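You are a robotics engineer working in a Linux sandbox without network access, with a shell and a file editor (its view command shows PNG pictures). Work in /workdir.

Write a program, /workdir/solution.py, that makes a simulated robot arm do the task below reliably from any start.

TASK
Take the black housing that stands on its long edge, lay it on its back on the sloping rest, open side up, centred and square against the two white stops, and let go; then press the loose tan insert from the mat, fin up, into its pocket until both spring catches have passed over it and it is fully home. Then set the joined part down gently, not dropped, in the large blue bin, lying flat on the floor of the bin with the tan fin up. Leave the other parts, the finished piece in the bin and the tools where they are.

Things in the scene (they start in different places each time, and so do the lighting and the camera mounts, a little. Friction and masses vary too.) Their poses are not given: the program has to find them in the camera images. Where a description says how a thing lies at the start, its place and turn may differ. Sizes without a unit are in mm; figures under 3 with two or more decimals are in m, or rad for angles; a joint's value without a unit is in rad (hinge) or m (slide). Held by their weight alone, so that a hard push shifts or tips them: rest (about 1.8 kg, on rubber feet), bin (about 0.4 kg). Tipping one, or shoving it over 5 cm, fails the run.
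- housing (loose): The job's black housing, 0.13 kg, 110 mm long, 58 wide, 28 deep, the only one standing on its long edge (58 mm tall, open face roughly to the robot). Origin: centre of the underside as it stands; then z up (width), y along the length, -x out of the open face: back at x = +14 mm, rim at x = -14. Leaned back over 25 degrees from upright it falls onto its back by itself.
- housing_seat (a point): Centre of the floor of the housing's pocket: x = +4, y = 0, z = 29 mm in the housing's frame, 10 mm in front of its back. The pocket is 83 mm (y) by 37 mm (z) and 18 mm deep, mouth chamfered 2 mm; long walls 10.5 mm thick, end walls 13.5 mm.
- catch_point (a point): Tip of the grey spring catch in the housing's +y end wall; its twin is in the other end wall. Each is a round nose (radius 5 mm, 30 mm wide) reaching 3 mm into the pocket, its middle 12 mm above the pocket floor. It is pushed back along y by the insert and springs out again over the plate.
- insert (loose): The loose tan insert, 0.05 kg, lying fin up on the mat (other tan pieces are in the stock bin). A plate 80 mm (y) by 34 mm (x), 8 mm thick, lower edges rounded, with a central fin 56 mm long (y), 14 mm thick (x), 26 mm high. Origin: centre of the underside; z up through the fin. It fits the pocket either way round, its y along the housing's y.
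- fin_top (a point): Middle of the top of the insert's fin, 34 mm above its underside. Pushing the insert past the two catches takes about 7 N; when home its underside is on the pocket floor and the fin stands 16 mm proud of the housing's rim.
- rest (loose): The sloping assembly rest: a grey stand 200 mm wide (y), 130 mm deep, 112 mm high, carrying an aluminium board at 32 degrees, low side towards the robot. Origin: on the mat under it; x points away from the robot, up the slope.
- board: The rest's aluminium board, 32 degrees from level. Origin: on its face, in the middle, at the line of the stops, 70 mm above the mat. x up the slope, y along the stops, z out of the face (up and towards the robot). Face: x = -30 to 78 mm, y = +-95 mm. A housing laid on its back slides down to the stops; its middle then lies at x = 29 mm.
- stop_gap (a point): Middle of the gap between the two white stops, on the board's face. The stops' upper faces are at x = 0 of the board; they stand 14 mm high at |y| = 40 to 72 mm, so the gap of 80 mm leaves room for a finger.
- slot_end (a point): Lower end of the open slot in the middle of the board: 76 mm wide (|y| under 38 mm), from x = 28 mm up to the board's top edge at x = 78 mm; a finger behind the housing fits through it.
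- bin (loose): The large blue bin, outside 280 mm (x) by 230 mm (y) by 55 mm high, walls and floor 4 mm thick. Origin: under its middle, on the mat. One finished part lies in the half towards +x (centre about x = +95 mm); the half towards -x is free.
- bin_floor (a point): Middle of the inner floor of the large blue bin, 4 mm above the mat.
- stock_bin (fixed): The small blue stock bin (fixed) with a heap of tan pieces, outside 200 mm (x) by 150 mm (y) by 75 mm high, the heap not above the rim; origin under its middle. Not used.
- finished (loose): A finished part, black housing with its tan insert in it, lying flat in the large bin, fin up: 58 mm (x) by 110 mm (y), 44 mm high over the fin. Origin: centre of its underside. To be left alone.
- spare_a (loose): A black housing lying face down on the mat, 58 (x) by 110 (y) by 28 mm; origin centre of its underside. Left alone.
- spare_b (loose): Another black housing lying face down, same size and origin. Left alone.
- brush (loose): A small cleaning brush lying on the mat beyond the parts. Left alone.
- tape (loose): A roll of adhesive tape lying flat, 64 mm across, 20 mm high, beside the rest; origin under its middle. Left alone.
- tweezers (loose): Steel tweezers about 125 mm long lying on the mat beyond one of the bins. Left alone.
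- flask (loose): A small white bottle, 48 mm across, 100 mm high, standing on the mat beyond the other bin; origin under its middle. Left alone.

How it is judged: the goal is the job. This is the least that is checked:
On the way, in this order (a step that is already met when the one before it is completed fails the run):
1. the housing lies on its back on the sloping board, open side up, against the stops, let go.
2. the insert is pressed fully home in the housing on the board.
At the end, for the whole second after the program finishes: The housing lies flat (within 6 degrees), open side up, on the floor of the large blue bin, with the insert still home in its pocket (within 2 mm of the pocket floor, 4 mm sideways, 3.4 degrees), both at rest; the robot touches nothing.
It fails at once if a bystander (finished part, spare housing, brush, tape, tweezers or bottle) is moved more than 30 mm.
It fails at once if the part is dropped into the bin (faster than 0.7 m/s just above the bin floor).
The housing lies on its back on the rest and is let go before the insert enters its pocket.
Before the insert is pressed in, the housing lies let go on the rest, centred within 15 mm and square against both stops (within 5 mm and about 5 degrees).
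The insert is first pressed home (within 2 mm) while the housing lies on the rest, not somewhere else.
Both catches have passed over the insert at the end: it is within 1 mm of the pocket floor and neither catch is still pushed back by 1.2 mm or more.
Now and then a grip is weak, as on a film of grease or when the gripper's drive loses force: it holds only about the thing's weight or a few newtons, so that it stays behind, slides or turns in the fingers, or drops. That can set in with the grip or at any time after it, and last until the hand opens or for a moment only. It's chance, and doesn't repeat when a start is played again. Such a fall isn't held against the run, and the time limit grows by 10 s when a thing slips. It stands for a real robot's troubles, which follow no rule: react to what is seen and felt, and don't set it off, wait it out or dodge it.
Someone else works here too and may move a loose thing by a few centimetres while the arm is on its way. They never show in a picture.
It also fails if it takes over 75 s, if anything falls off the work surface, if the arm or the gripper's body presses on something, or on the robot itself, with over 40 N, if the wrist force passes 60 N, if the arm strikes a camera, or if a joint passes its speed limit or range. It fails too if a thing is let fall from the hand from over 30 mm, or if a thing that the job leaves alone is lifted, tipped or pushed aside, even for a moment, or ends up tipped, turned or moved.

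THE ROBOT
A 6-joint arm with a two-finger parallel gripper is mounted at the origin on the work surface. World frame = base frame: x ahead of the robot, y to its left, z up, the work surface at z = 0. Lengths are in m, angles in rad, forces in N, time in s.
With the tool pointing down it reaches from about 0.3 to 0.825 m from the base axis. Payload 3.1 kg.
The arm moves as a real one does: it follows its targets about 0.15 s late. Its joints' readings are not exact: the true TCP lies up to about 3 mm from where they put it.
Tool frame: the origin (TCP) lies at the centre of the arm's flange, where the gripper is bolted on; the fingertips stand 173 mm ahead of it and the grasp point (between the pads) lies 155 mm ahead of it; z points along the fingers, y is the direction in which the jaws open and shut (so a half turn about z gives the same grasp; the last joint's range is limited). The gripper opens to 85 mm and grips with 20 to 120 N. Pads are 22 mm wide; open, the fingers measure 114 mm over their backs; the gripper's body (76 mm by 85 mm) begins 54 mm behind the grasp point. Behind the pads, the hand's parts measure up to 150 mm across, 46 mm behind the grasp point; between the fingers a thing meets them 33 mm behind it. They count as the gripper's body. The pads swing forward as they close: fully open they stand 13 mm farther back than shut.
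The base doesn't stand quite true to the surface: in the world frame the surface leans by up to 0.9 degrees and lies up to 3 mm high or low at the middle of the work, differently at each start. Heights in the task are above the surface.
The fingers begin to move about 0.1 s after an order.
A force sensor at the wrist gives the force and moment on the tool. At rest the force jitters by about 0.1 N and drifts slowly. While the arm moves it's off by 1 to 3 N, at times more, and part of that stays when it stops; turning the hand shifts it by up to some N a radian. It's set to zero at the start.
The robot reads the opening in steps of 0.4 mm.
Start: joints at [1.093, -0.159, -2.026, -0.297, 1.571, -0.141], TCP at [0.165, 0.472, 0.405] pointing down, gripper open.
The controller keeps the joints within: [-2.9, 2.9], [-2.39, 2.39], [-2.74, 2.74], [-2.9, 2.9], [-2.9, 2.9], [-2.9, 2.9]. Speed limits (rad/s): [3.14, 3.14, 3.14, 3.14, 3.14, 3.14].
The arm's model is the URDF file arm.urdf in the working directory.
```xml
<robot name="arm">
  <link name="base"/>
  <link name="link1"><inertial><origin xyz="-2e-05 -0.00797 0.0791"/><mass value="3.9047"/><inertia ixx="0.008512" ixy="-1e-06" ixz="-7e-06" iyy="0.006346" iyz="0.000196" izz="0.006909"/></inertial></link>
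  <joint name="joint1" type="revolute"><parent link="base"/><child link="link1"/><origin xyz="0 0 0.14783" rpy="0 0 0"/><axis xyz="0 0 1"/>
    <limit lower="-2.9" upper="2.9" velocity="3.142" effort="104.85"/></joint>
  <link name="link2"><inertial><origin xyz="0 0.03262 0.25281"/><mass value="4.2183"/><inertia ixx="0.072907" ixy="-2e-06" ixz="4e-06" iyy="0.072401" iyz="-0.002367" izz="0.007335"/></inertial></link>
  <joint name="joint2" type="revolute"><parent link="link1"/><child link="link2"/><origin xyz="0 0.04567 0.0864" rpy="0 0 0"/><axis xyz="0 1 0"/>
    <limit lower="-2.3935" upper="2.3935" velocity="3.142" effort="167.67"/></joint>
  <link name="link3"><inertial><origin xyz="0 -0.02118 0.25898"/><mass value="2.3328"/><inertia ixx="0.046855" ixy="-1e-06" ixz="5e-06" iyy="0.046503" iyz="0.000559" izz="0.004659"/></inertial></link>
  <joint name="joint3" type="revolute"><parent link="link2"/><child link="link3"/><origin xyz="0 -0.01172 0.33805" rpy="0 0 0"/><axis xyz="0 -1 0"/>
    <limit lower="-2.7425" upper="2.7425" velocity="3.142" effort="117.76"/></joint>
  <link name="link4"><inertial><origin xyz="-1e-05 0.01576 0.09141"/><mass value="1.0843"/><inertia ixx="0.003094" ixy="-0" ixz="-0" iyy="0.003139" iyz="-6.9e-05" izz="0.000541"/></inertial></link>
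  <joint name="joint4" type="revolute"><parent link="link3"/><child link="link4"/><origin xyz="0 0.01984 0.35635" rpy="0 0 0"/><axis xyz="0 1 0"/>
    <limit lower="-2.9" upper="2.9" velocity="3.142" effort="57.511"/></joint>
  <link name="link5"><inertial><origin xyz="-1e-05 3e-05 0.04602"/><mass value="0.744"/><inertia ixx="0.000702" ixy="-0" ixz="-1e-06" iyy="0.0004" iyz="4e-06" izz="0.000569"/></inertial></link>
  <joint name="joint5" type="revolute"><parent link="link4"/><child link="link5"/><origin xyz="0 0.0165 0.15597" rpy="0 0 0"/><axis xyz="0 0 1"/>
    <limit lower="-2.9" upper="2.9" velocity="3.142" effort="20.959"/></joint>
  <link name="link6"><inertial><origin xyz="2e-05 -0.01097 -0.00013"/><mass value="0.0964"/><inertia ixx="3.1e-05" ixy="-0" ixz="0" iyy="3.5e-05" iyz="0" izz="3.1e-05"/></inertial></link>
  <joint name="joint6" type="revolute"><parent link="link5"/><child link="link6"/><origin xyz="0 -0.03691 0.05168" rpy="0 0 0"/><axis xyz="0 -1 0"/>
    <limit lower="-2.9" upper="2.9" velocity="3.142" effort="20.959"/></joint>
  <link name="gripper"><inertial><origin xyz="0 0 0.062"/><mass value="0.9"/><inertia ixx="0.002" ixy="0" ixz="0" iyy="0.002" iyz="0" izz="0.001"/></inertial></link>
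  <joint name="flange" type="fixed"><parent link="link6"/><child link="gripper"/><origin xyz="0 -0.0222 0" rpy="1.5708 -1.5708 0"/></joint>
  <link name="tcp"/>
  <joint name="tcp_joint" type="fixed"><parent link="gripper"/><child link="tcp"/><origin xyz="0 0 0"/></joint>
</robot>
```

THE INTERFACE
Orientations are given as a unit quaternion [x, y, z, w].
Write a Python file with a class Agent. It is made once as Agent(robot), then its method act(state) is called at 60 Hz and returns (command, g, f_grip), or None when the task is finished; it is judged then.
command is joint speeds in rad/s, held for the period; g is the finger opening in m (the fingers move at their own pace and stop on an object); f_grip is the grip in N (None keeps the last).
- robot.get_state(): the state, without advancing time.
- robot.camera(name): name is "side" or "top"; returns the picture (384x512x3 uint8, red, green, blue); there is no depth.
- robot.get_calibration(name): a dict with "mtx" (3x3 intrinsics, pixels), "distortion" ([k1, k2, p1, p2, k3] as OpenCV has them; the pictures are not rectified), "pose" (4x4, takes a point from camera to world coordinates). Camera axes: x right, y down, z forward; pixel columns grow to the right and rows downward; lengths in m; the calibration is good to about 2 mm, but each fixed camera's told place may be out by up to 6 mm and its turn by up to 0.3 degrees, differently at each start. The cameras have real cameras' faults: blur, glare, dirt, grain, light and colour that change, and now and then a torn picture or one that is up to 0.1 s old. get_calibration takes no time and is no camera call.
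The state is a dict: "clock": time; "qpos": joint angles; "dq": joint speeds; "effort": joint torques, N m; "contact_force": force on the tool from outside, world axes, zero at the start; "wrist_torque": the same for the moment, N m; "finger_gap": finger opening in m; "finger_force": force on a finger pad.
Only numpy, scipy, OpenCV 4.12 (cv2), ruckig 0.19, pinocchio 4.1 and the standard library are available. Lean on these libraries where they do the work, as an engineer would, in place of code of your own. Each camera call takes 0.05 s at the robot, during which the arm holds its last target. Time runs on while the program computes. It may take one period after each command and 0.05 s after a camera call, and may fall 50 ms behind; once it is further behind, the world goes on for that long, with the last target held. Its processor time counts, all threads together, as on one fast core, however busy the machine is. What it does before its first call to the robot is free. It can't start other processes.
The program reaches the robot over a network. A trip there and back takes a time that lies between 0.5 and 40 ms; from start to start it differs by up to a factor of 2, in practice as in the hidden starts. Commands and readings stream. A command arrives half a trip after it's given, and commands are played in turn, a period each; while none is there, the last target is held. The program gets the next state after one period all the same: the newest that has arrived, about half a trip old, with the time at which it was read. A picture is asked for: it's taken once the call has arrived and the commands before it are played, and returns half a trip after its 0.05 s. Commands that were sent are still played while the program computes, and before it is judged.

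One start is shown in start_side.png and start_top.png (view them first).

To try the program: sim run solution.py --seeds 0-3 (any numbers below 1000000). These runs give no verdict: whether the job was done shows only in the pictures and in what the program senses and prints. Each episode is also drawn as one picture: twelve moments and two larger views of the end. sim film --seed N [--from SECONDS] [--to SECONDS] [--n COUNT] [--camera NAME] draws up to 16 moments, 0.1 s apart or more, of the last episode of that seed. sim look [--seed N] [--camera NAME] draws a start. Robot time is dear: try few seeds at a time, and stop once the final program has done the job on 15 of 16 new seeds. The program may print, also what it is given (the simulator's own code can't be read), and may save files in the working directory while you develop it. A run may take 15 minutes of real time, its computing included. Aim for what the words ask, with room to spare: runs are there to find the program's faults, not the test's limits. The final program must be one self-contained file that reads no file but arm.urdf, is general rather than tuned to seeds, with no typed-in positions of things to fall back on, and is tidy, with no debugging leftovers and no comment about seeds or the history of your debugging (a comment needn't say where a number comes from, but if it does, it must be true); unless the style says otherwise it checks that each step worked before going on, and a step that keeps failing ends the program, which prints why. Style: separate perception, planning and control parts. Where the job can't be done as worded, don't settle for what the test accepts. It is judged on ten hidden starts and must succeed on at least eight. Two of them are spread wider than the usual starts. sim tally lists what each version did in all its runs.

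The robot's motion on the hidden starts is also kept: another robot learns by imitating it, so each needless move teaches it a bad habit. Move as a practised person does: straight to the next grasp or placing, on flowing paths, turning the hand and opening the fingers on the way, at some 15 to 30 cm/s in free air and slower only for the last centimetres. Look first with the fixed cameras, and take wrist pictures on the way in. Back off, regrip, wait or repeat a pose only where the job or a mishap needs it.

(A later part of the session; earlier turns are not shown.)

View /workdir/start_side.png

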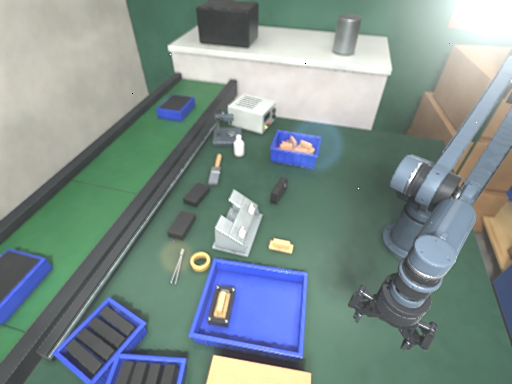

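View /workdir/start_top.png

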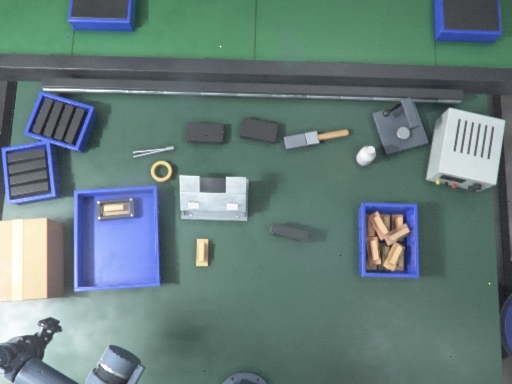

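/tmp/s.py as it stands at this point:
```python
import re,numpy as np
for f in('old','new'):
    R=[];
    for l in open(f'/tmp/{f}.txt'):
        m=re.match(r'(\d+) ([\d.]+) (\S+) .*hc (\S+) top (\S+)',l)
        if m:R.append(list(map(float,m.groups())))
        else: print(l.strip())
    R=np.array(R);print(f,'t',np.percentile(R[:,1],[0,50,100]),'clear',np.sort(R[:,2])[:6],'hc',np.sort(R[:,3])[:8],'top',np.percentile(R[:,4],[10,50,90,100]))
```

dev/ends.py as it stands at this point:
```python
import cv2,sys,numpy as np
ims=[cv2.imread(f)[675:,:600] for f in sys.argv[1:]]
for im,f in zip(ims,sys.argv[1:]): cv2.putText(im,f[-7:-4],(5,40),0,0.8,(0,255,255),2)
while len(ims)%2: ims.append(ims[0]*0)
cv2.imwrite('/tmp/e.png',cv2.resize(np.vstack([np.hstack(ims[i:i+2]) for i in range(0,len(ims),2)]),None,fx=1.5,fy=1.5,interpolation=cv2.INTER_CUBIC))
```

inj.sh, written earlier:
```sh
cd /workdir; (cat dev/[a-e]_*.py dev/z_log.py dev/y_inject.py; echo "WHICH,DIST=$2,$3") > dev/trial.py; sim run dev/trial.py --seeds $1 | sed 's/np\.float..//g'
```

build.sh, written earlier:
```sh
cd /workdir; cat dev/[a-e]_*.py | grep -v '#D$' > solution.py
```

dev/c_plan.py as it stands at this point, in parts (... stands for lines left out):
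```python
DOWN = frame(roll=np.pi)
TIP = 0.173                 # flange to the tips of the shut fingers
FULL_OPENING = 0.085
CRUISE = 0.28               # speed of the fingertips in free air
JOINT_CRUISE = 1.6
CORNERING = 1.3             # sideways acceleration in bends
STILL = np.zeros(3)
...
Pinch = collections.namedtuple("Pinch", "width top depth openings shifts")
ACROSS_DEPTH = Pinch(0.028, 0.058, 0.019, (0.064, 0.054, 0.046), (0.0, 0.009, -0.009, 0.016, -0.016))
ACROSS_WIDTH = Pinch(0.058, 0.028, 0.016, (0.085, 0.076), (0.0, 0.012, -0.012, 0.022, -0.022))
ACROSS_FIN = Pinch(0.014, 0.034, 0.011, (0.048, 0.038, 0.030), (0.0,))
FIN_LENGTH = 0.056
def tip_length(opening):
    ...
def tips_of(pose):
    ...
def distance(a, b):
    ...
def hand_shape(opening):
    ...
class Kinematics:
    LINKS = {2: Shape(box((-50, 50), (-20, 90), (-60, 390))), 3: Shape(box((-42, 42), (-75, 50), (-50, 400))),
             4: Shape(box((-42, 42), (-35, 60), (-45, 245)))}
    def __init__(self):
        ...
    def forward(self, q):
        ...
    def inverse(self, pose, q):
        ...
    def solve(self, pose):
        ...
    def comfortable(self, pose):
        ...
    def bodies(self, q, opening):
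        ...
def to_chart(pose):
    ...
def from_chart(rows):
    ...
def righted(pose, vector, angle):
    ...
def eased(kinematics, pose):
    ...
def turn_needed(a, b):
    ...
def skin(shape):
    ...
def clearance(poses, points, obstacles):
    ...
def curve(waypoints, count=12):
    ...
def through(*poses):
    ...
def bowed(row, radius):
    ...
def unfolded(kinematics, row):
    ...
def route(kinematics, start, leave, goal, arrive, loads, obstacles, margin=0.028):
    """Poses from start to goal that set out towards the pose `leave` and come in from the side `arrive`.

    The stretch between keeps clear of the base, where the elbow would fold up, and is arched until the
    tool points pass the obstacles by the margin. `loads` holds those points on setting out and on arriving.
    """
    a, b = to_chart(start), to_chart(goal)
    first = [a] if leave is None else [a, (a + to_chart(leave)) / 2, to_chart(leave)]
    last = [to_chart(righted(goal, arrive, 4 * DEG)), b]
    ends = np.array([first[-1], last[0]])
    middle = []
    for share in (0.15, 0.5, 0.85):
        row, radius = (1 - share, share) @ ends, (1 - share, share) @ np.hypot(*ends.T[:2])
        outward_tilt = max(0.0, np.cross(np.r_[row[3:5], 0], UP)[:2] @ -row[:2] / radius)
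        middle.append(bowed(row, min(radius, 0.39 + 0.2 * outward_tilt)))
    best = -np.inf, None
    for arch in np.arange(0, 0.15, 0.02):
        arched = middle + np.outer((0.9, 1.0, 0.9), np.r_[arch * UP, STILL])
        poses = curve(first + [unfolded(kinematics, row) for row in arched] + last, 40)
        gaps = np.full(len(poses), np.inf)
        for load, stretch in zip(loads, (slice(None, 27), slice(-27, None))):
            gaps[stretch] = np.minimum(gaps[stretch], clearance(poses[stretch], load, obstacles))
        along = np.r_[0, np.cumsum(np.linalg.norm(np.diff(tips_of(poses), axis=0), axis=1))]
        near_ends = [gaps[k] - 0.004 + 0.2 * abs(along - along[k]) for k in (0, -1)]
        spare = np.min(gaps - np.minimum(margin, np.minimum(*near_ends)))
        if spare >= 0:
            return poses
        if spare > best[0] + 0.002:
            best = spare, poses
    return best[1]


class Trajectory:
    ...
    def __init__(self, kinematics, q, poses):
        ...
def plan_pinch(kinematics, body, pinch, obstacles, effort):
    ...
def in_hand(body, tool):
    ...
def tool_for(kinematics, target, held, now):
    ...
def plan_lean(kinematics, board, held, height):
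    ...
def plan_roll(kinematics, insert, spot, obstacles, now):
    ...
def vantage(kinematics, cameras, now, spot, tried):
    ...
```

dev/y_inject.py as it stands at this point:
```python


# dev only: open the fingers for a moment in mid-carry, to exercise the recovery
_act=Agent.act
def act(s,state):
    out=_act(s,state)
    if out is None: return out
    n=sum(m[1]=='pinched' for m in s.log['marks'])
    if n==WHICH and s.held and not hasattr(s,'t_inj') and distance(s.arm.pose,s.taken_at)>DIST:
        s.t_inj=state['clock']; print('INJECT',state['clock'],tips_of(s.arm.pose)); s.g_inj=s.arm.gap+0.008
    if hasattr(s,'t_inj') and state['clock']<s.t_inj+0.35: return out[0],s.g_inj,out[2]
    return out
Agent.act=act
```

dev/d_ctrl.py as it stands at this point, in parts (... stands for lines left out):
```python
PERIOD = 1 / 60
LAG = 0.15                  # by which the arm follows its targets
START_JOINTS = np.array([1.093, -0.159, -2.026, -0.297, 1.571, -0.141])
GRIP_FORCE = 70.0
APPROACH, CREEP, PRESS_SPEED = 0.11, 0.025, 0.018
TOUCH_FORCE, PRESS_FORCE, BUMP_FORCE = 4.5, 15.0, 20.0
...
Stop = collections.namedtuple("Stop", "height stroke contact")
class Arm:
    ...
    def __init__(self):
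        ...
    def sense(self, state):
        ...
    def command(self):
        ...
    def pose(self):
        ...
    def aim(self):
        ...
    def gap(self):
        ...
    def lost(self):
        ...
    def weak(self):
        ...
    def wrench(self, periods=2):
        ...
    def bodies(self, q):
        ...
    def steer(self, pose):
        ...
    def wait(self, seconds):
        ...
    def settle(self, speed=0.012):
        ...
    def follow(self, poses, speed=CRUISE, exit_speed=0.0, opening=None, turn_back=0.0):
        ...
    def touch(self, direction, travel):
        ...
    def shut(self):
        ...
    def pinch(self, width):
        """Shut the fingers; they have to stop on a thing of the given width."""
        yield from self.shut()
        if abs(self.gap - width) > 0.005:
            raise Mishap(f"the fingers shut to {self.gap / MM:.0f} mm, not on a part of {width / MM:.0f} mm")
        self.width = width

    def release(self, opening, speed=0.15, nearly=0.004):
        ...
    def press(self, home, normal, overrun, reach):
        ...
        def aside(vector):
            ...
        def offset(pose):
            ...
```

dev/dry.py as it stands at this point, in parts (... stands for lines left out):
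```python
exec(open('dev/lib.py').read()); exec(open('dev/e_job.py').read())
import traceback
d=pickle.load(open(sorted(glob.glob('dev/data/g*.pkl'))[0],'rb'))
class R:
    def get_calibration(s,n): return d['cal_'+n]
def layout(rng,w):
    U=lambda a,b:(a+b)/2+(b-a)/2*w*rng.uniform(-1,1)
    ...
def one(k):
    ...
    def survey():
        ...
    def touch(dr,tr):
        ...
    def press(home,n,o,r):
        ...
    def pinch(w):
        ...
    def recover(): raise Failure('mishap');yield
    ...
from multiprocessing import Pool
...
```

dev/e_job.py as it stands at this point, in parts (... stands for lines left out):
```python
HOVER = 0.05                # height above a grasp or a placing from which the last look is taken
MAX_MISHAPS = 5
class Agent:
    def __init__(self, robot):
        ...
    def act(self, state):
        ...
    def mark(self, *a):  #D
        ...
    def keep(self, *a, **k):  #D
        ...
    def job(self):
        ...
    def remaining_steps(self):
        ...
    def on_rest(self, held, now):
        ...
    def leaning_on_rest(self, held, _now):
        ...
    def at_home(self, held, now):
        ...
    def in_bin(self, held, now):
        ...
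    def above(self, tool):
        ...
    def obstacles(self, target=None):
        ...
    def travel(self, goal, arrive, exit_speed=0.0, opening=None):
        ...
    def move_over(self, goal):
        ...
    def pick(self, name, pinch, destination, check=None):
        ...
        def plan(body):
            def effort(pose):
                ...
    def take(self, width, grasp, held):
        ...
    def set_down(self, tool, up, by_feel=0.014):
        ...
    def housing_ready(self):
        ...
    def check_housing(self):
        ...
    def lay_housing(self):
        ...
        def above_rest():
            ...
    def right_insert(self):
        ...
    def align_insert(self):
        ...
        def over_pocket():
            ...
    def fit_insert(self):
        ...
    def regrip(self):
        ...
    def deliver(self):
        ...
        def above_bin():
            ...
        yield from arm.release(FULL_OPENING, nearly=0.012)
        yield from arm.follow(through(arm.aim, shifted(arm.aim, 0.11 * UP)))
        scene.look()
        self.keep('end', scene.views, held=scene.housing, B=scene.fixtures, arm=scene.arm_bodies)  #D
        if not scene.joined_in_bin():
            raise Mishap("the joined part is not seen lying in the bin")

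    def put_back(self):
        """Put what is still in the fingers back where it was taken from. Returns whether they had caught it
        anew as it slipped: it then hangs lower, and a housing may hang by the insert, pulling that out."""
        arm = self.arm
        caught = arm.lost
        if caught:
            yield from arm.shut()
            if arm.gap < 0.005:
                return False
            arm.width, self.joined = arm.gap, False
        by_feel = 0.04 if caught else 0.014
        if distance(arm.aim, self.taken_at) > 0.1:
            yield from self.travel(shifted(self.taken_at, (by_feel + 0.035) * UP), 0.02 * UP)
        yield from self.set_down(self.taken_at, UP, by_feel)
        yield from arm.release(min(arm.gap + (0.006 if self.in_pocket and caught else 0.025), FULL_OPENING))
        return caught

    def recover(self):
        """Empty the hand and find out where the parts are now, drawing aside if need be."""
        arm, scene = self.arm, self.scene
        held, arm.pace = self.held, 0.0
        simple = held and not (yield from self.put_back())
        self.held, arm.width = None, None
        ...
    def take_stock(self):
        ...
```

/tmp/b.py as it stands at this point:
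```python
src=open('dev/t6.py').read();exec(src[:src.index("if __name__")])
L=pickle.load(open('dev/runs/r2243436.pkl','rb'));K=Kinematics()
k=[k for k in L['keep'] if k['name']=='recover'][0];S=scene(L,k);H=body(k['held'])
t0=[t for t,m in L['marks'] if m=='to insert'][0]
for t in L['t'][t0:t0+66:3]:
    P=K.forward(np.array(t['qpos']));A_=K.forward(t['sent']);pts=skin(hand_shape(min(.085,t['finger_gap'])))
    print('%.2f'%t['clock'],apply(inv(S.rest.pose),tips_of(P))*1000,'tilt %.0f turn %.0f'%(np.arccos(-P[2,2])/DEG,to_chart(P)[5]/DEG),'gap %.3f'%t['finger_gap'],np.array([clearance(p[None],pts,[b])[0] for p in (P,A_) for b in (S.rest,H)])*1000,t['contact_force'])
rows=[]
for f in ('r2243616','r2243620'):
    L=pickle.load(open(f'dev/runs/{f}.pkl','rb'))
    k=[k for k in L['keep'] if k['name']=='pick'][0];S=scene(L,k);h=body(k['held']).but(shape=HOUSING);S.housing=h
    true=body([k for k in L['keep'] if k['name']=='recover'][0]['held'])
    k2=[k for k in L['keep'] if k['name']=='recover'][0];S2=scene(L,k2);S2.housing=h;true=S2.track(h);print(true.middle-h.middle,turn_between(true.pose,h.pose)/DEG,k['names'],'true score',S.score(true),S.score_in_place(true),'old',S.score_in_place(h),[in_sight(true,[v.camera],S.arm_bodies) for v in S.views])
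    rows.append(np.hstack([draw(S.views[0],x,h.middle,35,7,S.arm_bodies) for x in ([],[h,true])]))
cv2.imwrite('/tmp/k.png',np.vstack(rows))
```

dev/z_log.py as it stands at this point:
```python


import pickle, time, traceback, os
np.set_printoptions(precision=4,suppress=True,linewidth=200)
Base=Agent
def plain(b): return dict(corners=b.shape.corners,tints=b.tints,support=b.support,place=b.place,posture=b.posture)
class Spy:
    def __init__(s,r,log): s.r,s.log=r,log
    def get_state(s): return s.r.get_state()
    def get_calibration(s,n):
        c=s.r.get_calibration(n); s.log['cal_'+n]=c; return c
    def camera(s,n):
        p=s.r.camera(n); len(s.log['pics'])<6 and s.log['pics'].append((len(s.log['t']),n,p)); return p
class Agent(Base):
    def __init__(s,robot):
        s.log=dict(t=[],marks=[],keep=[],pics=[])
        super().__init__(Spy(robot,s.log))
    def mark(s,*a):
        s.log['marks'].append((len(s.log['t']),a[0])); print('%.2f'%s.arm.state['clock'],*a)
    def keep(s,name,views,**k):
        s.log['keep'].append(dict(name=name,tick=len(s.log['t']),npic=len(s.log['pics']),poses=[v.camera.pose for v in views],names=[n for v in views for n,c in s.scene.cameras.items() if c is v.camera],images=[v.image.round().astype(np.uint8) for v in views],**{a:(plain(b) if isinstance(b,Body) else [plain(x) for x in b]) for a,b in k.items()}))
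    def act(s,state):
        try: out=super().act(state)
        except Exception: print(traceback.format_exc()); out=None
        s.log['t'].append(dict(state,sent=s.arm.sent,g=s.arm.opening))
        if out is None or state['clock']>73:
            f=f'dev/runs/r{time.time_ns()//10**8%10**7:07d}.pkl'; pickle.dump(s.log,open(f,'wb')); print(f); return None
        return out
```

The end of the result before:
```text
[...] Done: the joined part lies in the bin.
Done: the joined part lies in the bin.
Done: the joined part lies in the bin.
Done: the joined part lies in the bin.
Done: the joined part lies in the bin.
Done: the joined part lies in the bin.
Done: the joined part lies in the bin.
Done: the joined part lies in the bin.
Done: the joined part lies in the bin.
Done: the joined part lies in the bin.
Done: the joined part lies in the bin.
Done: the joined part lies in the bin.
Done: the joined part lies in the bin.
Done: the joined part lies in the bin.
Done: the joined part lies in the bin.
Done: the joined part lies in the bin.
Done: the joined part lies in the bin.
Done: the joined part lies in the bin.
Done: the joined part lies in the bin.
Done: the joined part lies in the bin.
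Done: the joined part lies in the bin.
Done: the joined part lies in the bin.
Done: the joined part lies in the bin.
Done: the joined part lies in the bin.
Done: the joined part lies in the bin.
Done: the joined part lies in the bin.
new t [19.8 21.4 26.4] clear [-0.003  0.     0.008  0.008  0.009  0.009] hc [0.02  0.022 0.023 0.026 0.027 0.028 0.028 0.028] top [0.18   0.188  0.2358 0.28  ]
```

```bash
cd /workdir; grep -v Done /tmp/new.txt | awk '$3<0.009'; echo; grep -v Done /tmp/new.txt | grep -E 'top 0.2[3-9]'
```

```text
0 23.2 0.008 ('looked', 11.9) v1.46 hc 0.031 top 0.182 q6 2.52 q3 -2.46 -0.48 [30] [ 0.692 -0.072] touch
20 22.4 -0.003 ('looked', 10.9) v1.41 hc 0.036 top 0.189 q6 2.53 q3 -2.48 -0.86 [44] [ 0.57  -0.042] touch
51 26.4 0.008 ('looked', 10.0) v1.49 hc 0.037 top 0.280 q6 2.18 q3 -2.70 -1.42 [44] [ 0.451 -0.04 ] touch
58 22.4 0.000 ('looked', 10.7) v1.48 hc 0.030 top 0.272 q6 1.89 q3 -2.38 -0.47 [28] [ 0.709 -0.048] touch

4 20.8 0.012 ('pinched', 16.3) v1.49 hc 0.041 top 0.261 q6 2.39 q3 -2.57 -1.15 [44] [ 0.513 -0.041] touch
13 22.8 0.012 ('pinched', 18.3) v1.47 hc 0.036 top 0.261 q6 2.59 q3 -2.66 -1.36 [44] [ 0.469 -0.06 ] touch
38 21.3 0.012 ('pinched', 16.6) v1.55 hc 0.038 top 0.270 q6 2.60 q3 -2.58 -0.80 [44] [ 0.574 -0.026] touch
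44 21.3 0.010 ('looked', 10.2) v1.54 hc 0.033 top 0.243 q6 1.71 q3 -2.52 -1.06 [44] [0.53  0.036] touch
51 26.4 0.008 ('looked', 10.0) v1.49 hc 0.037 top 0.280 q6 2.18 q3 -2.70 -1.42 [44] [ 0.451 -0.04 ] touch
52 25.0 0.012 ('pinched', 20.3) v1.51 hc 0.034 top 0.244 q6 2.32 q3 -2.72 -1.50 [44] [ 0.442 -0.082] touch
56 21.6 0.009 ('looked', 2.4) v1.26 hc 0.034 top 0.263 q6 1.89 q3 -2.57 -1.04 [44] [0.536 0.016] touch
58 22.4 0.000 ('looked', 10.7) v1.48 hc 0.030 top 0.272 q6 1.89 q3 -2.38 -0.47 [28] [ 0.709 -0.048] touch
66 20.2 0.012 ('pinched', 15.6) v1.54 hc 0.043 top 0.235 q6 2.56 q3 -2.63 -1.26 [44] [0.489 0.056] touch
70 20.4 0.011 ('looked', 2.0) v1.44 hc 0.031 top 0.232 q6 1.98 q3 -2.33 -0.43 [32] [ 0.689 -0.001] touch
```

```bash
cd /workdir; cat dev/t1.py
```

```text
exec(open('dev/lib.py').read())
GT=[(358,257,222,235),(324,235,211,259),(311,230,183,238),(174,238,311,218),(306,216,200,237),(349,268,169,270),(192,253,292,259),(334,263,217,253),(301,211,156,245),(179,240,326,273),(291,223,190,227),(299,213,207,236),(322,220,186,220),(286,253,161,227),(314,213,180,250),(205,226,331,208),(272,227,170,289),(182,259,348,267),(215,228,335,272),(208,236,262,242)]
class R:
    def __init__(s,d): s.d=d;s.k=0
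    def get_calibration(s,n): return s.d['cal_'+n]
    def camera(s,n): s.k+=1;return s.d[n][s.k//2%len(s.d[n])]
    def get_state(s): return s.d['state']
class A:
    K=Kinematics()
    def bodies(s,q): return s.K.bodies(q,0.085)
_find=find;LOG=[]
def find(model,views,others,turns,accept=lambda b:True,**k):
    r=_find(model,views,others,turns,accept,**k);LOG.append(round(r[0],2))
    if model.shape in (HOUSING,INSERT):
        r2=_find(model,views,others,turns,lambda b:accept(b) and np.linalg.norm(b.middle-r[1].middle)>0.03,count=7,enough=2);LOG.append((round(float(r2[0]),2),))
    LOG[:]=[x if isinstance(x,tuple) else float(x) for x in LOG]
    return r
def one(a):
    s,f=a;d=pickle.load(open(f,'rb'))
    if 'pics' in d:
        for n in ('top','side'): d[n]=[p for t,m,p in d['pics'][:6] if m==n]
        d['state']=d['t'][0]
    LOG.clear();S=Scene(R(d),A());m=S.survey()
    if m: return (s,f,m,list(LOG)),None
    V=S.views;B=S.fixtures+[S.housing,S.insert]
    ok=[bool(np.linalg.norm(V[0].camera.project(b.middle)-g)<8) for b,g in((S.housing,GT[s][:2]),(S.insert,GT[s][2:]))] if s<20 else f
    return (s,ok,list(LOG),S.table[2]*1000,*[np.round((refine(S.insert,[v],B[:3]).middle-S.insert.middle)[:2]*1000,1) for v in V]),np.hstack([draw(v,[b],b.middle,r,sc,B) for b,r,sc in((S.rest,40,3),(S.housing,24,5),(S.insert,20,6)) for v in V])
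from multiprocessing import Pool
F=list(enumerate(sorted(glob.glob('dev/data/g*.pkl'))+sorted(glob.glob('dev/runs/*.pkl'))*(len(sys.argv)>1)))
tiles=[]
for o,t in Pool(4).map(one,F):
    print(*o);tiles.append(t)
pickle.dump(tiles,open('/tmp/tiles.pkl','wb'))
```

```bash
cd /workdir; cat > /tmp/c.py <<'E'
src=open('dev/t1.py').read();exec(src[:src.index('_find=find')])
def one(f):
    d=pickle.load(open(f,'rb'))
    if 'pics' in d:
        for n in ('top','side'): d[n]=[p for t,m,p in d['pics'][:6] if m==n]
        d['state']=d['t'][0]
    S=Scene(R(d),A());m=S.survey()
    if m: return f,m
    out=[];O=[S.bin.but(shape=BIN_WALLS),S.stock,S.rest]
    for b,p in((S.housing,ACROSS_DEPTH),(S.insert,ACROSS_FIN)):
        g,o=plan_pinch(A.K,b,p,O,lambda p:0);out+=[clearance(g[None],skin(hand_shape(o)),O)[0],min(x.distance(apply(b.pose,skin(b.shape))).min() for x in O)]
    return tuple(int(round(x*1000,0)) for x in out),int(round(heading(S.insert.pose)/DEG))
from multiprocessing import Pool
print(sorted(set(Pool(4).map(one,sorted(glob.glob('dev/data/g*.pkl'))+sorted(glob.glob('dev/runs/*.pkl')))),key=str))
E
OMP_NUM_THREADS=1 python /tmp/c.py
```

```text
[((137, 120, 22, 39), -25), ((23, 37, 82, 78), 54), ((32, 26, 35, 57), -45), ((32, 27, 68, 66), -23), ((37, 47, 39, 74), -65), ((38, 21, 12, 44), -80), ((38, 21, 13, 44), -80), ((40, 24, 10, 41), -46), ((42, 55, 39, 40), 28), ((44, 44, 88, 112), -37), ((45, 43, 89, 134), -28), ((47, 31, 54, 59), 26), ((47, 36, 63, 61), -21), ((48, 26, 70, 96), -48), ((49, 24, 47, 34), -67), ((49, 28, 10, 26), 79), ((5, 19, 15, 25), 54), ((51, 68, 51, 76), -44), ((52, 68, 51, 76), -44), ((54, 53, 115, 113), 7), ((54, 66, 49, 52), -22), ((56, 30, 50, 85), 65), ((58, 68, 85, 113), -29), ((59, 59, 35, 30), 3), ((59, 72, 21, 25), -44), ((63, 74, 30, 28), -41), ((64, 29, 21, 53), -77), ((65, 34, 30, 44), -56), ((66, 33, 45, 48), 25), ((66, 37, 54, 27), -86), ((67, 107, 100, 117), 44), ((73, 112, 21, 39), -79), ((75, 123, 60, 86), -47), ((81,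 46, 57, 37), 74), ((81, 58, 42, 32), 41), ((82, 66, 99, 106), -83), ((9, 13, 60, 107), 75), ((9, 14, 60, 107), 75), ((94, 73, 57, 38), 65), ((99, 81, 35, 36), 20)]
```

```bash
cd /workdir; python - <<'E'
s=open('dev/dry.py').read()
s=s[:s.index('from multiprocessing')]+'''
src=open('dev/c_plan.py').read();src=src[src.index('def route('):src.index('class Trajectory')]
exec(src.replace("        if spare >= 0:","        Z.append((round(spare*1000),int(np.argmin(gaps - np.minimum(margin, np.minimum(*near_ends))))))\\n        if spare >= 0:").replace("    best = -np.inf","    Z.append('|')\\n    best = -np.inf"))
for k in (4,13,38,44,56,66,70,1,2):
    Z=[];one(k);print(k,*Z)
'''
open('/tmp/d2.py','w').write(s)
E
OMP_NUM_THREADS=1 python /tmp/d2.py 1 1.2 | grep -v Done
```

```text
4 | (9, 39) | (-30, 19) (-29, 18) (-21, 17) (-13, 16) (-7, 15) (-2, 14) (3, 13) | (-14, 20) (-6, 17) (2, 1) | (-30, 22) (-20, 21) (-10, 20) (0, 19) | (4, 0)
13 | (9, 39) | (-32, 19) (-30, 20) (-26, 18) (-18, 17) (-11, 16) (-5, 15) (1, 14) | (-19, 19) (-6, 17) (2, 1) | (-25, 25) (-14, 24) (-4, 23) (4, 39) | (4, 0)
38 | (9, 39) | (7, 39) | (-28, 21) (-14, 20) (-2, 19) (2, 1) | (-12, 22) (-4, 19) (-3, 4) (-3, 4) (-3, 4) (-3, 4) (-2, 4) (-2, 4) | (4, 0)
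44 | (9, 39) | (-24, 16) (-16, 18) (-7, 13) (-3, 12) (0, 12) (1, 11) | (-19, 23) (-6, 24) (2, 1) | (-28, 24) (-16, 22) (-7, 21) (2, 6) | (4, 0)
56 | (4, 39) | (-10, 14) (-11, 14) (-11, 13) (-7, 12) (-5, 12) (-3, 11) (0, 10) | (-25, 16) (-15, 16) (-4, 16) (2, 1) | (4, 39) | (4, 0)
66 | (9, 39) | (-14, 21) (-6, 8) (-6, 8) (-6, 8) (-6, 8) (-6, 8) (-6, 8) (-5, 8) | (-21, 27) (-8, 27) (2, 1) | (-34, 24) (-22, 23) (-13, 16) (-6, 15) (-2, 14) (3, 13) | (4, 0)
70 | (5, 39) | (-26, 12) (-21, 10) (-18, 10) (-17, 9) (-15, 9) (-14, 8) (-14, 8) (-14, 8) | (-12, 18) (-1, 17) (4, 0) | (4, 0) | (4, 0)
1 | (9, 39) | (11, 39) | (-17, 17) (-5, 16) (3, 4) | (-7, 21) (-1, 11) (-2, 10) (-2, 9) (-2, 9) (-2, 8) (-2, 8) (-2, 8) | (4, 0)
2 | (9, 39) | (11, 39) | (-16, 13) (-8, 13) (0, 13) | (4, 39) | (4, 0)
```

```bash
cd /workdir; python - <<'E'
p='dev/c_plan.py';s=open(p).read()
s=s.replace("""        if spare > best[0] + 0.002:
            best = spare, poses
""","""        if spare - 0.04 * arch > best[0]:
            best = spare - 0.04 * arch, poses
""")
open(p,'w').write(s)
E
OMP_NUM_THREADS=1 python dev/dry.py 80 1.2 > /tmp/new.txt; python /tmp/s.py | grep -v Done; sed -i 's/+0.35: return/+0.25: return/' dev/y_inject.py; bash dev/inj.sh 206 3 0.002
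```

```text
old t [19.7 21.3 26.3] clear [-0.004  0.     0.007  0.008  0.009  0.009] hc [0.004 0.004 0.005 0.005 0.006 0.006 0.007 0.009] top [0.177  0.182  0.2358 0.28  ]
new t [19.8 21.4 26.4] clear [-0.003  0.     0.008  0.008  0.009  0.009] hc [0.02  0.022 0.023 0.026 0.027 0.028 0.028 0.028] top [0.18   0.188  0.2358 0.28  ]
seed 206: ran (29.27 s, 1.02 s of it while the program computed)
  peaks (forces smoothed over 0.04 s; joint_speed as a share of its limit): {'wrist_N': 18.35, 'joint_speed': 0.49}; upsets: ['housing was moved 22 mm at 3.2 s']
  printed:
    0.84 to housing
    3.69 looked 1 0.26 [-0.0093  0.023  -0.0001]
    4.56 looked 1 0.23 [0. 0. 0.]
    5.83 pinched 0.026424 [0.1383 0.2809 0.6424]
    7.62 housing in hand False [-2.2949  1.7503  2.9577  0.5047  0.0141 42.5609]
    7.62 lean 31
    8.40 creep
    9.08 touch [ 0.205  -0.0207 -0.7081]
    9.80 to insert
    11.68 on board [29.     -3.4369] 0.52
    11.68 looked 2 0.60 [0. 0. 0.]
    12.88 pinched 0.011744 [0.0932 0.4702 0.5898]
    14.78 insert in hand [0.9723 0.6106 3.0899 0.1396 0.2365 7.7588] [29.     -3.0186]
    17.35 pressed ((0.3), (13.5), array([-8.1416, -9.2214, -0.    ])) [2.1247 0.6713 0.2807]
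    19.08 pinched 0.056151 [-0.1174 -0.0206  0.2903]
    INJECT 19.4 [ 0.7035 -0.0564  0.1002]
    At 19.8 s: the grip went weak.
    At 19.9 s: the part slipped out of the fingers.
    20.83 stayed? 0.5788341983334049
    20.83 to housing
    21.60 looked 2 0.47 [0. 0. 0.]
    22.89 pinched 0.056151 [0.0886 0.009  1.9653]
    26.20 creep
    26.70 touch [ 0.1358 -0.2866  5.6953]
    Done: the joined part lies in the bin.
    dev/runs/r2245951.pkl
seed 206 drawn, picture: /workdir/pics/film_66_206.png
1 run
```

```bash
cd /workdir; cat > dev/y_fin.py <<'E'


_regrip=Agent.regrip
def regrip(s):
    if hasattr(s,'once'):
        yield from _regrip(s);return
    s.once=1;arm=s.arm;g=arm.aim@frame(z=0.018)
    s.held,s.taken_at=in_hand(s.scene.housing,g),g
    yield from arm.follow(through(arm.aim,shifted(arm.aim,0.02*UP)),APPROACH)
    arm.width=0.058
    raise Mishap('TEST hanging by the fin')
Agent.regrip=regrip
E
cat dev/[a-e]_*.py dev/z_log.py dev/y_fin.py > dev/trial.py; sim run dev/trial.py --seeds 207 | sed 's/np\.float..//g'; sim tally | tail -2
```

```text
seed 207: ran (33.08 s, 2.18 s of it while the program computed)
  peaks (forces smoothed over 0.04 s; joint_speed as a share of its limit): {'wrist_N': 18.93, 'joint_speed': 0.48}; upsets: ['housing was moved 16 mm at 2.7 s']
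  printed:
    0.97 to housing
    3.63 looked 1 0.02 [ 0.0175  0.0052 -0.0001]
    4.45 looked 1 0.36 [0. 0. 0.]
    5.94 pinched 0.026791 [ 0.3339 -0.0563  0.5189]
    7.84 housing in hand False [ 1.6376  1.0046 -0.0099 -0.1691  0.355  11.2064]
    7.84 lean 32
    8.60 creep
    9.22 touch [-0.0762 -0.0807  0.8149]
    9.93 to insert
    11.93 on board [29.     -1.3109] 0.48
    11.93 looked 2 0.45 [0. 0. 0.]
    13.21 pinched 0.012110999999999999 [0.1573 0.043  0.4935]
    15.24 insert in hand [ 3.0533 -1.6285  3.2288  0.1097  1.2268 14.1605] [29.     -1.3769]
    17.99 pressed ((1.1), (13.5), array([-16.6958, -18.917 ,  -0.    ])) [2.6014 0.5328 1.0958]
    At 18.5 s: TEST hanging by the fin.
    18.73 creep
    19.57 touch [-10.1549  -0.3267  17.0575]
    21.18 stock None ('dark',) [0.6868 0.1034 0.0977] False [0.6739 0.1014 0.1166] False True False
    21.18 to insert
    23.50 on board [29.     -0.5512] 0.46
    23.50 looked 2 0.44 [0. 0. 0.]
    24.82 pinched 0.011744 [-0.0379  0.1555  0.4897]
    25.38 pressed ((2.9), (0.4), array([-18.6927,  -2.7277,   0.    ])) [2.5248 0.4303 2.9371]
    27.13 pinched 0.056518 [-0.0455 -0.0382  0.5733]
    29.89 creep
    30.51 touch [-0.128   0.0873  1.9466]
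    Done: the joined part lies in the bin.
    dev/runs/r2246879.pkl
seed 207 drawn, picture: /workdir/pics/film_67_207.png
1 run
version 21, dev/trial.py: 1 runs, on seeds 206; peak wrist force 18 N, highest fall 12 mm, largest shift of a thing to be left alone 0 mm
version 22, dev/trial.py: 1 runs, on seeds 207; peak wrist force 19 N, highest fall 1 mm, largest shift of a thing to be left alone 0 mm
```

```bash
cd /workdir; python - <<'E'
def rep(a,b):
    global s
    assert s.count(a)==1,a
    s=s.replace(a,b)
p='dev/d_ctrl.py';s=open(p).read()
rep('''        yield from self.shut()
        if abs(self.gap - width) > 0.005:
            raise Mishap(f"the fingers shut to {self.gap / MM:.0f} mm, not on a part of {width / MM:.0f} mm")
''','''        before = self.opening
        yield from self.shut()
        gap = self.gap
        if abs(gap - width) > 0.005:
            yield from self.release(before, 1.0)
            raise Mishap(f"the fingers shut to {gap / MM:.0f} mm, not on a part of {width / MM:.0f} mm")
''')
open(p,'w').write(s)
p='dev/e_job.py';s=open(p).read()
a=s.index("    def put_back(self):");b=s.index("        yield from arm.release(min(arm.gap + (0.006")
s=s[:a]+'''    def put_back(self):
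        """Put what is still in the fingers back where it was taken from. Returns whether they had caught it
        anew as it slipped: it then hangs lower, and a joined part hangs by its fin. That one goes into the
        bin if the bin is nearer; otherwise its insert has to be pressed again."""
        arm = self.arm
        place, caught = self.taken_at, arm.lost
        if caught:
            yield from arm.shut()
            if arm.gap < 0.005:
                return False
            arm.width, in_bin = arm.gap, self.in_bin(self.held, arm.aim)
            self.joined = self.joined and distance(arm.aim, in_bin) < distance(arm.aim, place)
            place = in_bin if self.joined else place
        by_feel = 0.04 if caught else 0.014
        if distance(arm.aim, place) > 0.1:
            yield from self.travel(shifted(place, (by_feel + 0.035) * UP), 0.02 * UP)
        yield from self.set_down(place, UP, by_feel)
'''+s[b:]
open(p,'w').write(s)
E
bash dev/build.sh; awk 'length>120' solution.py; OMP_NUM_THREADS=1 python dev/dry.py 12 1.0 | grep -vc Done; sed -n '/def pick/,/def housing_ready/p;/def put_back/,$p' solution.py
```

```text
12
    def pick(self, name, pinch, destination, check=None):
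        """Fetch the housing or the insert. Just above it, look whether it is still there, and call check."""
        arm, scene = self.arm, self.scene

        def plan(body):
            def effort(pose):
                return turn_needed(arm.aim, pose) + 0.9 * turn_needed(pose, destination(in_hand(body, pose), pose))
            return plan_pinch(self.kinematics, body, pinch, self.obstacles(body), effort)

        body = getattr(scene, name)
        grasp, opening = plan(body)
        if distance(arm.aim, self.above(grasp)) > 0.02:
            yield from self.travel(self.above(grasp), 0.04 * UP, APPROACH, opening)
        else:
            yield from arm.release(opening, 1.0, nearly=0.02)
        for _ in range(4):
            for shots in (1, 5):
                scene.look(shots, at=None if check else body)
                if check:
                    check()
                seen = body if body.shape is INSERT and self.in_pocket else scene.track(body)
                if seen:
                    break
            if seen is None:
                raise Mishap(f"the {name} is no longer where it was")
            if seen is body:
                break
            body = seen
            setattr(scene, name, body)
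            grasp, arm.opening = plan(body)
            yield from self.move_over(self.above(grasp))
        yield from self.take(pinch.width, grasp, in_hand(body, grasp))

    def take(self, width, grasp, held):
        arm = self.arm
        self.way_out = self.above(grasp)
        yield from arm.follow(through(arm.aim, grasp), APPROACH)
        yield from arm.pinch(width)
        # Lifted straight up, a part that slips falls back into its place.
        self.held, self.taken_at, self.way_out = held, grasp, shifted(grasp, HOVER * UP)

    def set_down(self, tool, up, by_feel=0.014):
        """Lower what is held onto its place, the last of the way by feel."""
        arm = self.arm
        height = (tips_of(arm.aim) - tips_of(tool)) @ up
        way = [shifted(tool, h * up) for h in (by_feel + 0.014, by_feel) if h < height - 0.004]
        if way:
            yield from arm.follow(through(arm.aim, *way), APPROACH, CREEP)
        # In a weak grip the part slides up between the pads instead of pushing back.
        touched = yield from arm.touch(-up, (tips_of(arm.aim) - tips_of(tool)) @ up + (0.003 if arm.weak else 0.02))
        if arm.lost or not (touched or arm.weak):
            raise Mishap("the part did not touch down where it should")
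        self.held = None

    # The steps

    def housing_ready(self):
    def put_back(self):
        """Put what is still in the fingers back where it was taken from. Returns whether they had caught it
        anew as it slipped: it then hangs lower, and a joined part hangs by its fin. That one goes into the
        bin if the bin is nearer; otherwise its insert has to be pressed again."""
        arm = self.arm
        place, caught = self.taken_at, arm.lost
        if caught:
            yield from arm.shut()
            if arm.gap < 0.005:
                return False
            arm.width, in_bin = arm.gap, self.in_bin(self.held, arm.aim)
            self.joined = self.joined and distance(arm.aim, in_bin) < distance(arm.aim, place)
            place = in_bin if self.joined else place
        by_feel = 0.04 if caught else 0.014
        if distance(arm.aim, place) > 0.1:
            yield from self.travel(shifted(place, (by_feel + 0.035) * UP), 0.02 * UP)
        yield from self.set_down(place, UP, by_feel)
        yield from arm.release(min(arm.gap + (0.006 if self.in_pocket and caught else 0.025), FULL_OPENING))
        return caught

    def recover(self):
        """Empty the hand and find out where the parts are now, drawing aside if need be."""
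        arm, scene = self.arm, self.scene
        held, arm.pace = self.held, 0.0
        simple = held and not (yield from self.put_back())
        self.held, arm.width = None, None
        if simple and distance(arm.aim, self.taken_at) < 0.14 and self.retaken is not held.shape:
            self.retaken = held.shape
            yield from arm.follow(through(arm.aim, self.above(self.taken_at)))
            scene.look(2)
            body = scene.housing if held.shape is HOUSING else scene.insert
            if scene.score_in_place(body) > 0.45:
                return
        self.retaken = None
        spot, tried = tips_of(arm.pose), []
        for _ in range(3):
            self.way_out = self.above(arm.aim)
            tried.append(vantage(self.kinematics, list(scene.cameras.values()), arm.aim, spot, tried))
            yield from self.travel(tried[-1], STILL)
            scene.look(2)
            missing = self.take_stock()
            if not missing:
                return
        raise Failure(missing)

    def take_stock(self):
        """Work out from the last pictures how far the job has got. Returns what is amiss, if anything."""
        scene = self.scene
        scene.track_fixture("rest")
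        scene.track_fixture("bin")
        if not scene.find_housing():
            return "the housing cannot be found lying in a way that it can be picked up"
        if scene.housing.posture is STANDING and self.joined:
            self.in_pocket = self.joined = not scene.find_insert()
            return None
        insert = None if scene.housing.posture is STANDING else scene.insert_in(scene.housing)
        if insert:
            scene.insert = insert
            self.in_pocket = self.joined or np.hypot(*insert.place[:2, 3]) < 0.004
            return None
        if scene.housing.posture is FLAT and not shows_screws(scene.housing, scene.views[0], scene.arm_bodies):
            return "the housing has fallen face down"
        self.in_pocket = self.joined = False
        return None if scene.find_insert() else "the insert cannot be found"
```

```bash
cd /workdir; sim run solution.py --seeds 300-303 | grep -v drawn; python dev/ends.py pics/film_*_30[0-3].png
```

View /tmp/e.png

```text
seed 300: ran (26.84 s, 1.27 s of it while the program computed)
  peaks (forces smoothed over 0.04 s; joint_speed as a share of its limit): {'wrist_N': 16.63, 'joint_speed': 0.48}; upsets: ['housing was moved 15 mm at 3.9 s']
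  printed:
    Done: the joined part lies in the bin.
seed 301: ran (39.89 s, 8.9 s of it while the program computed)
  peaks (forces smoothed over 0.04 s; joint_speed as a share of its limit): {'wrist_N': 9.72, 'joint_speed': 0.47}; upsets: ['housing was moved 23 mm at 3.7 s']
  printed:
    At 12.8 s: the insert is no longer where it was.
    At 18.2 s: the insert is no longer where it was.
    At 23.2 s: the insert is no longer where it was.
    At 28.5 s: the housing does not lie square against the stops.
    At 32.6 s: the insert is no longer where it was.
    At 37.6 s: the insert is no longer where it was.
    Giving up: a step keeps going wrong.
seed 302: ran (25.72 s, 1.23 s of it while the program computed)
  peaks (forces smoothed over 0.04 s; joint_speed as a share of its limit): {'wrist_N': 18.04, 'joint_speed': 0.49}; upsets: ['housing was moved 35 mm at 2.9 s']
  printed:
    Done: the joined part lies in the bin.
seed 303: ran (23.16 s, 0.77 s of it while the program computed)
  peaks (forces smoothed over 0.04 s; joint_speed as a share of its limit): {'wrist_N': 15.76, 'joint_speed': 0.45}
  printed:
    Done: the joined part lies in the bin.
4 run
```

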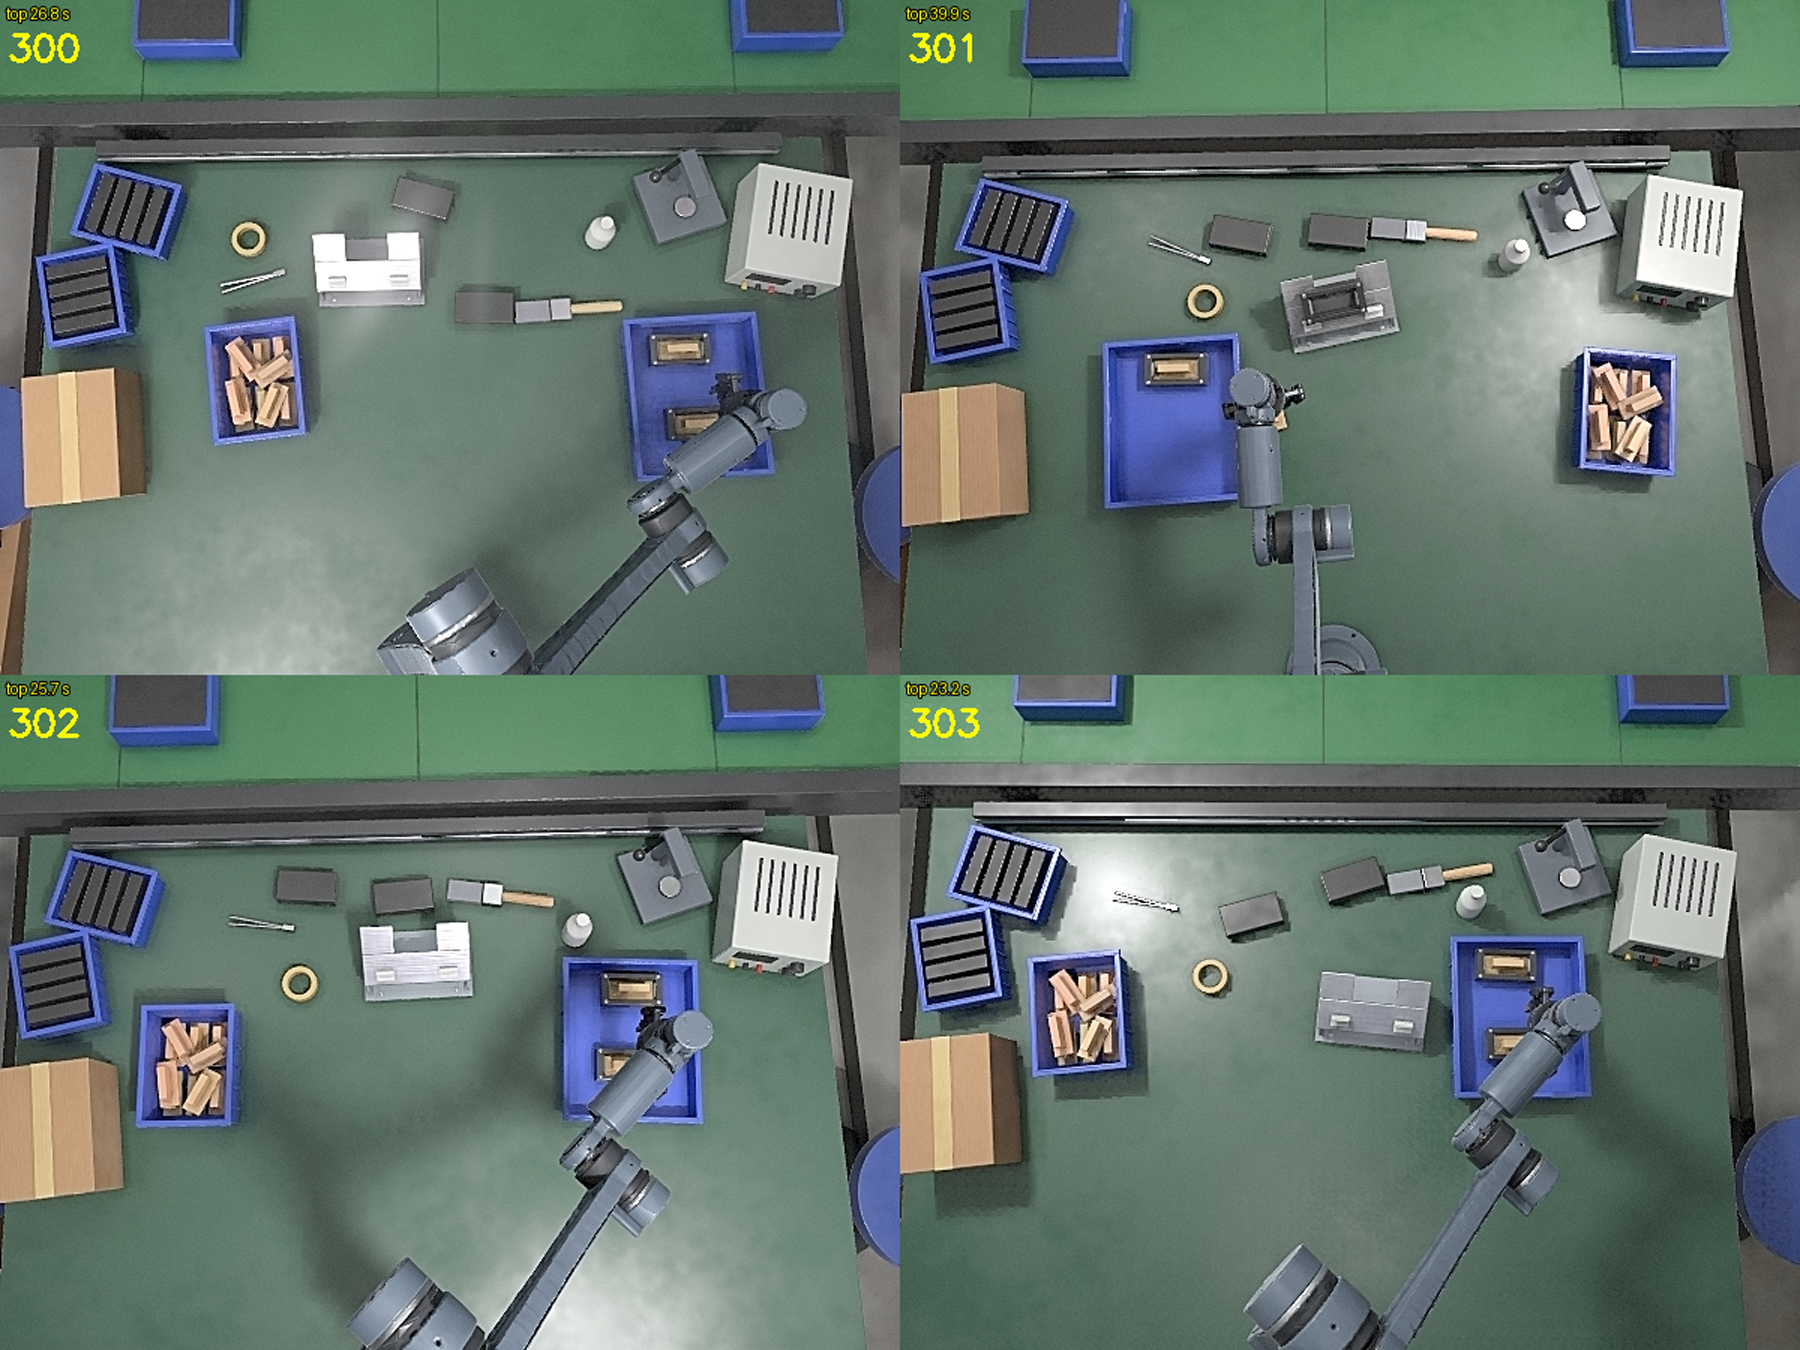

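```bash
cd /workdir; cat dev/[a-e]_*.py dev/z_log.py | sed "s/state\['clock'\]>73/state['clock']>14.5/" > dev/trial.py; sim run dev/trial.py --seeds 301 | sed 's/np\.float..//g'; cat > /tmp/b.py <<'E'
src=open('dev/t6.py').read();exec(src[:src.index("if __name__")])
L=pickle.load(open(sorted(glob.glob('dev/runs/*.pkl'))[-1],'rb'));rows=[]
H=[body(k['held']).but(shape=HOUSING) for k in L['keep'] if k['name']=='onboard'][0]
for k in L['keep']:
  if k['name'] in('pick',) and k['held']['tints']==TAN:
    S=scene(L,k);h=body(k['held']).but(shape=INSERT);S.housing=H;O=S.clutter(h)
    print(h.middle,[(round(in_sight(h,[v.camera],O),2),len(v.camera.outline(h,O)[0]),round(match(h,[v],O),2)) for v in S.views],S.score(h),S.score_in_place(h))
    rows.append(np.hstack([draw(v,x,h.middle,30,7,O) for v in S.views for x in ([],[h])]))
  if k['name']=='onboard':
    S=scene(L,k);S.housing=body(k['held']).but(shape=HOUSING);O=S.clutter(S.housing);raw=refine(S.housing,S.views,O);print('board',S.score(raw),twist_of(raw.place)*1000,S.score(S.rest))
    b=np.hstack([draw(v,x,raw.middle,30,7,O) for v in S.views for x in ([],[raw])])
cv2.imwrite('/tmp/k.png',np.vstack(rows+[b]))
E
python /tmp/b.py
```

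View /tmp/k.png

```text
seed 301: ran (16.12 s, 1.37 s of it while the program computed)
  peaks (forces smoothed over 0.04 s; joint_speed as a share of its limit): {'wrist_N': 7.75, 'joint_speed': 0.47}; upsets: ['housing was moved 23 mm at 3.2 s']
  printed:
    0.69 to housing
    4.04 looked 1 0.16 [ 0.0224 -0.0003  0.    ]
    4.58 looked 1 0.47 [0. 0. 0.]
    5.80 pinched 0.026424 [ 0.2146 -0.2673  0.5551]
    7.93 housing in hand False [ 6.591   1.4852 -5.7634 -0.0647 -0.2097 10.6242]
    7.93 lean 44
    8.71 creep
    9.47 touch [-0.0362 -0.5002 -3.5316]
    10.19 to insert
    At 12.2 s: the housing does not lie square against the stops.
    13.90 stock None ('dark',) [ 0.6327 -0.0087  0.0966] False [0.4547 0.1026 0.0163] False False False
    13.90 to housing
    dev/runs/r2249854.pkl
seed 301 drawn, picture: /workdir/pics/film_72_301.png
1 run
board 0.30222474327383114 [27.932 -1.799  0.     0.     0.     2.378] 0.3087147231086042
```

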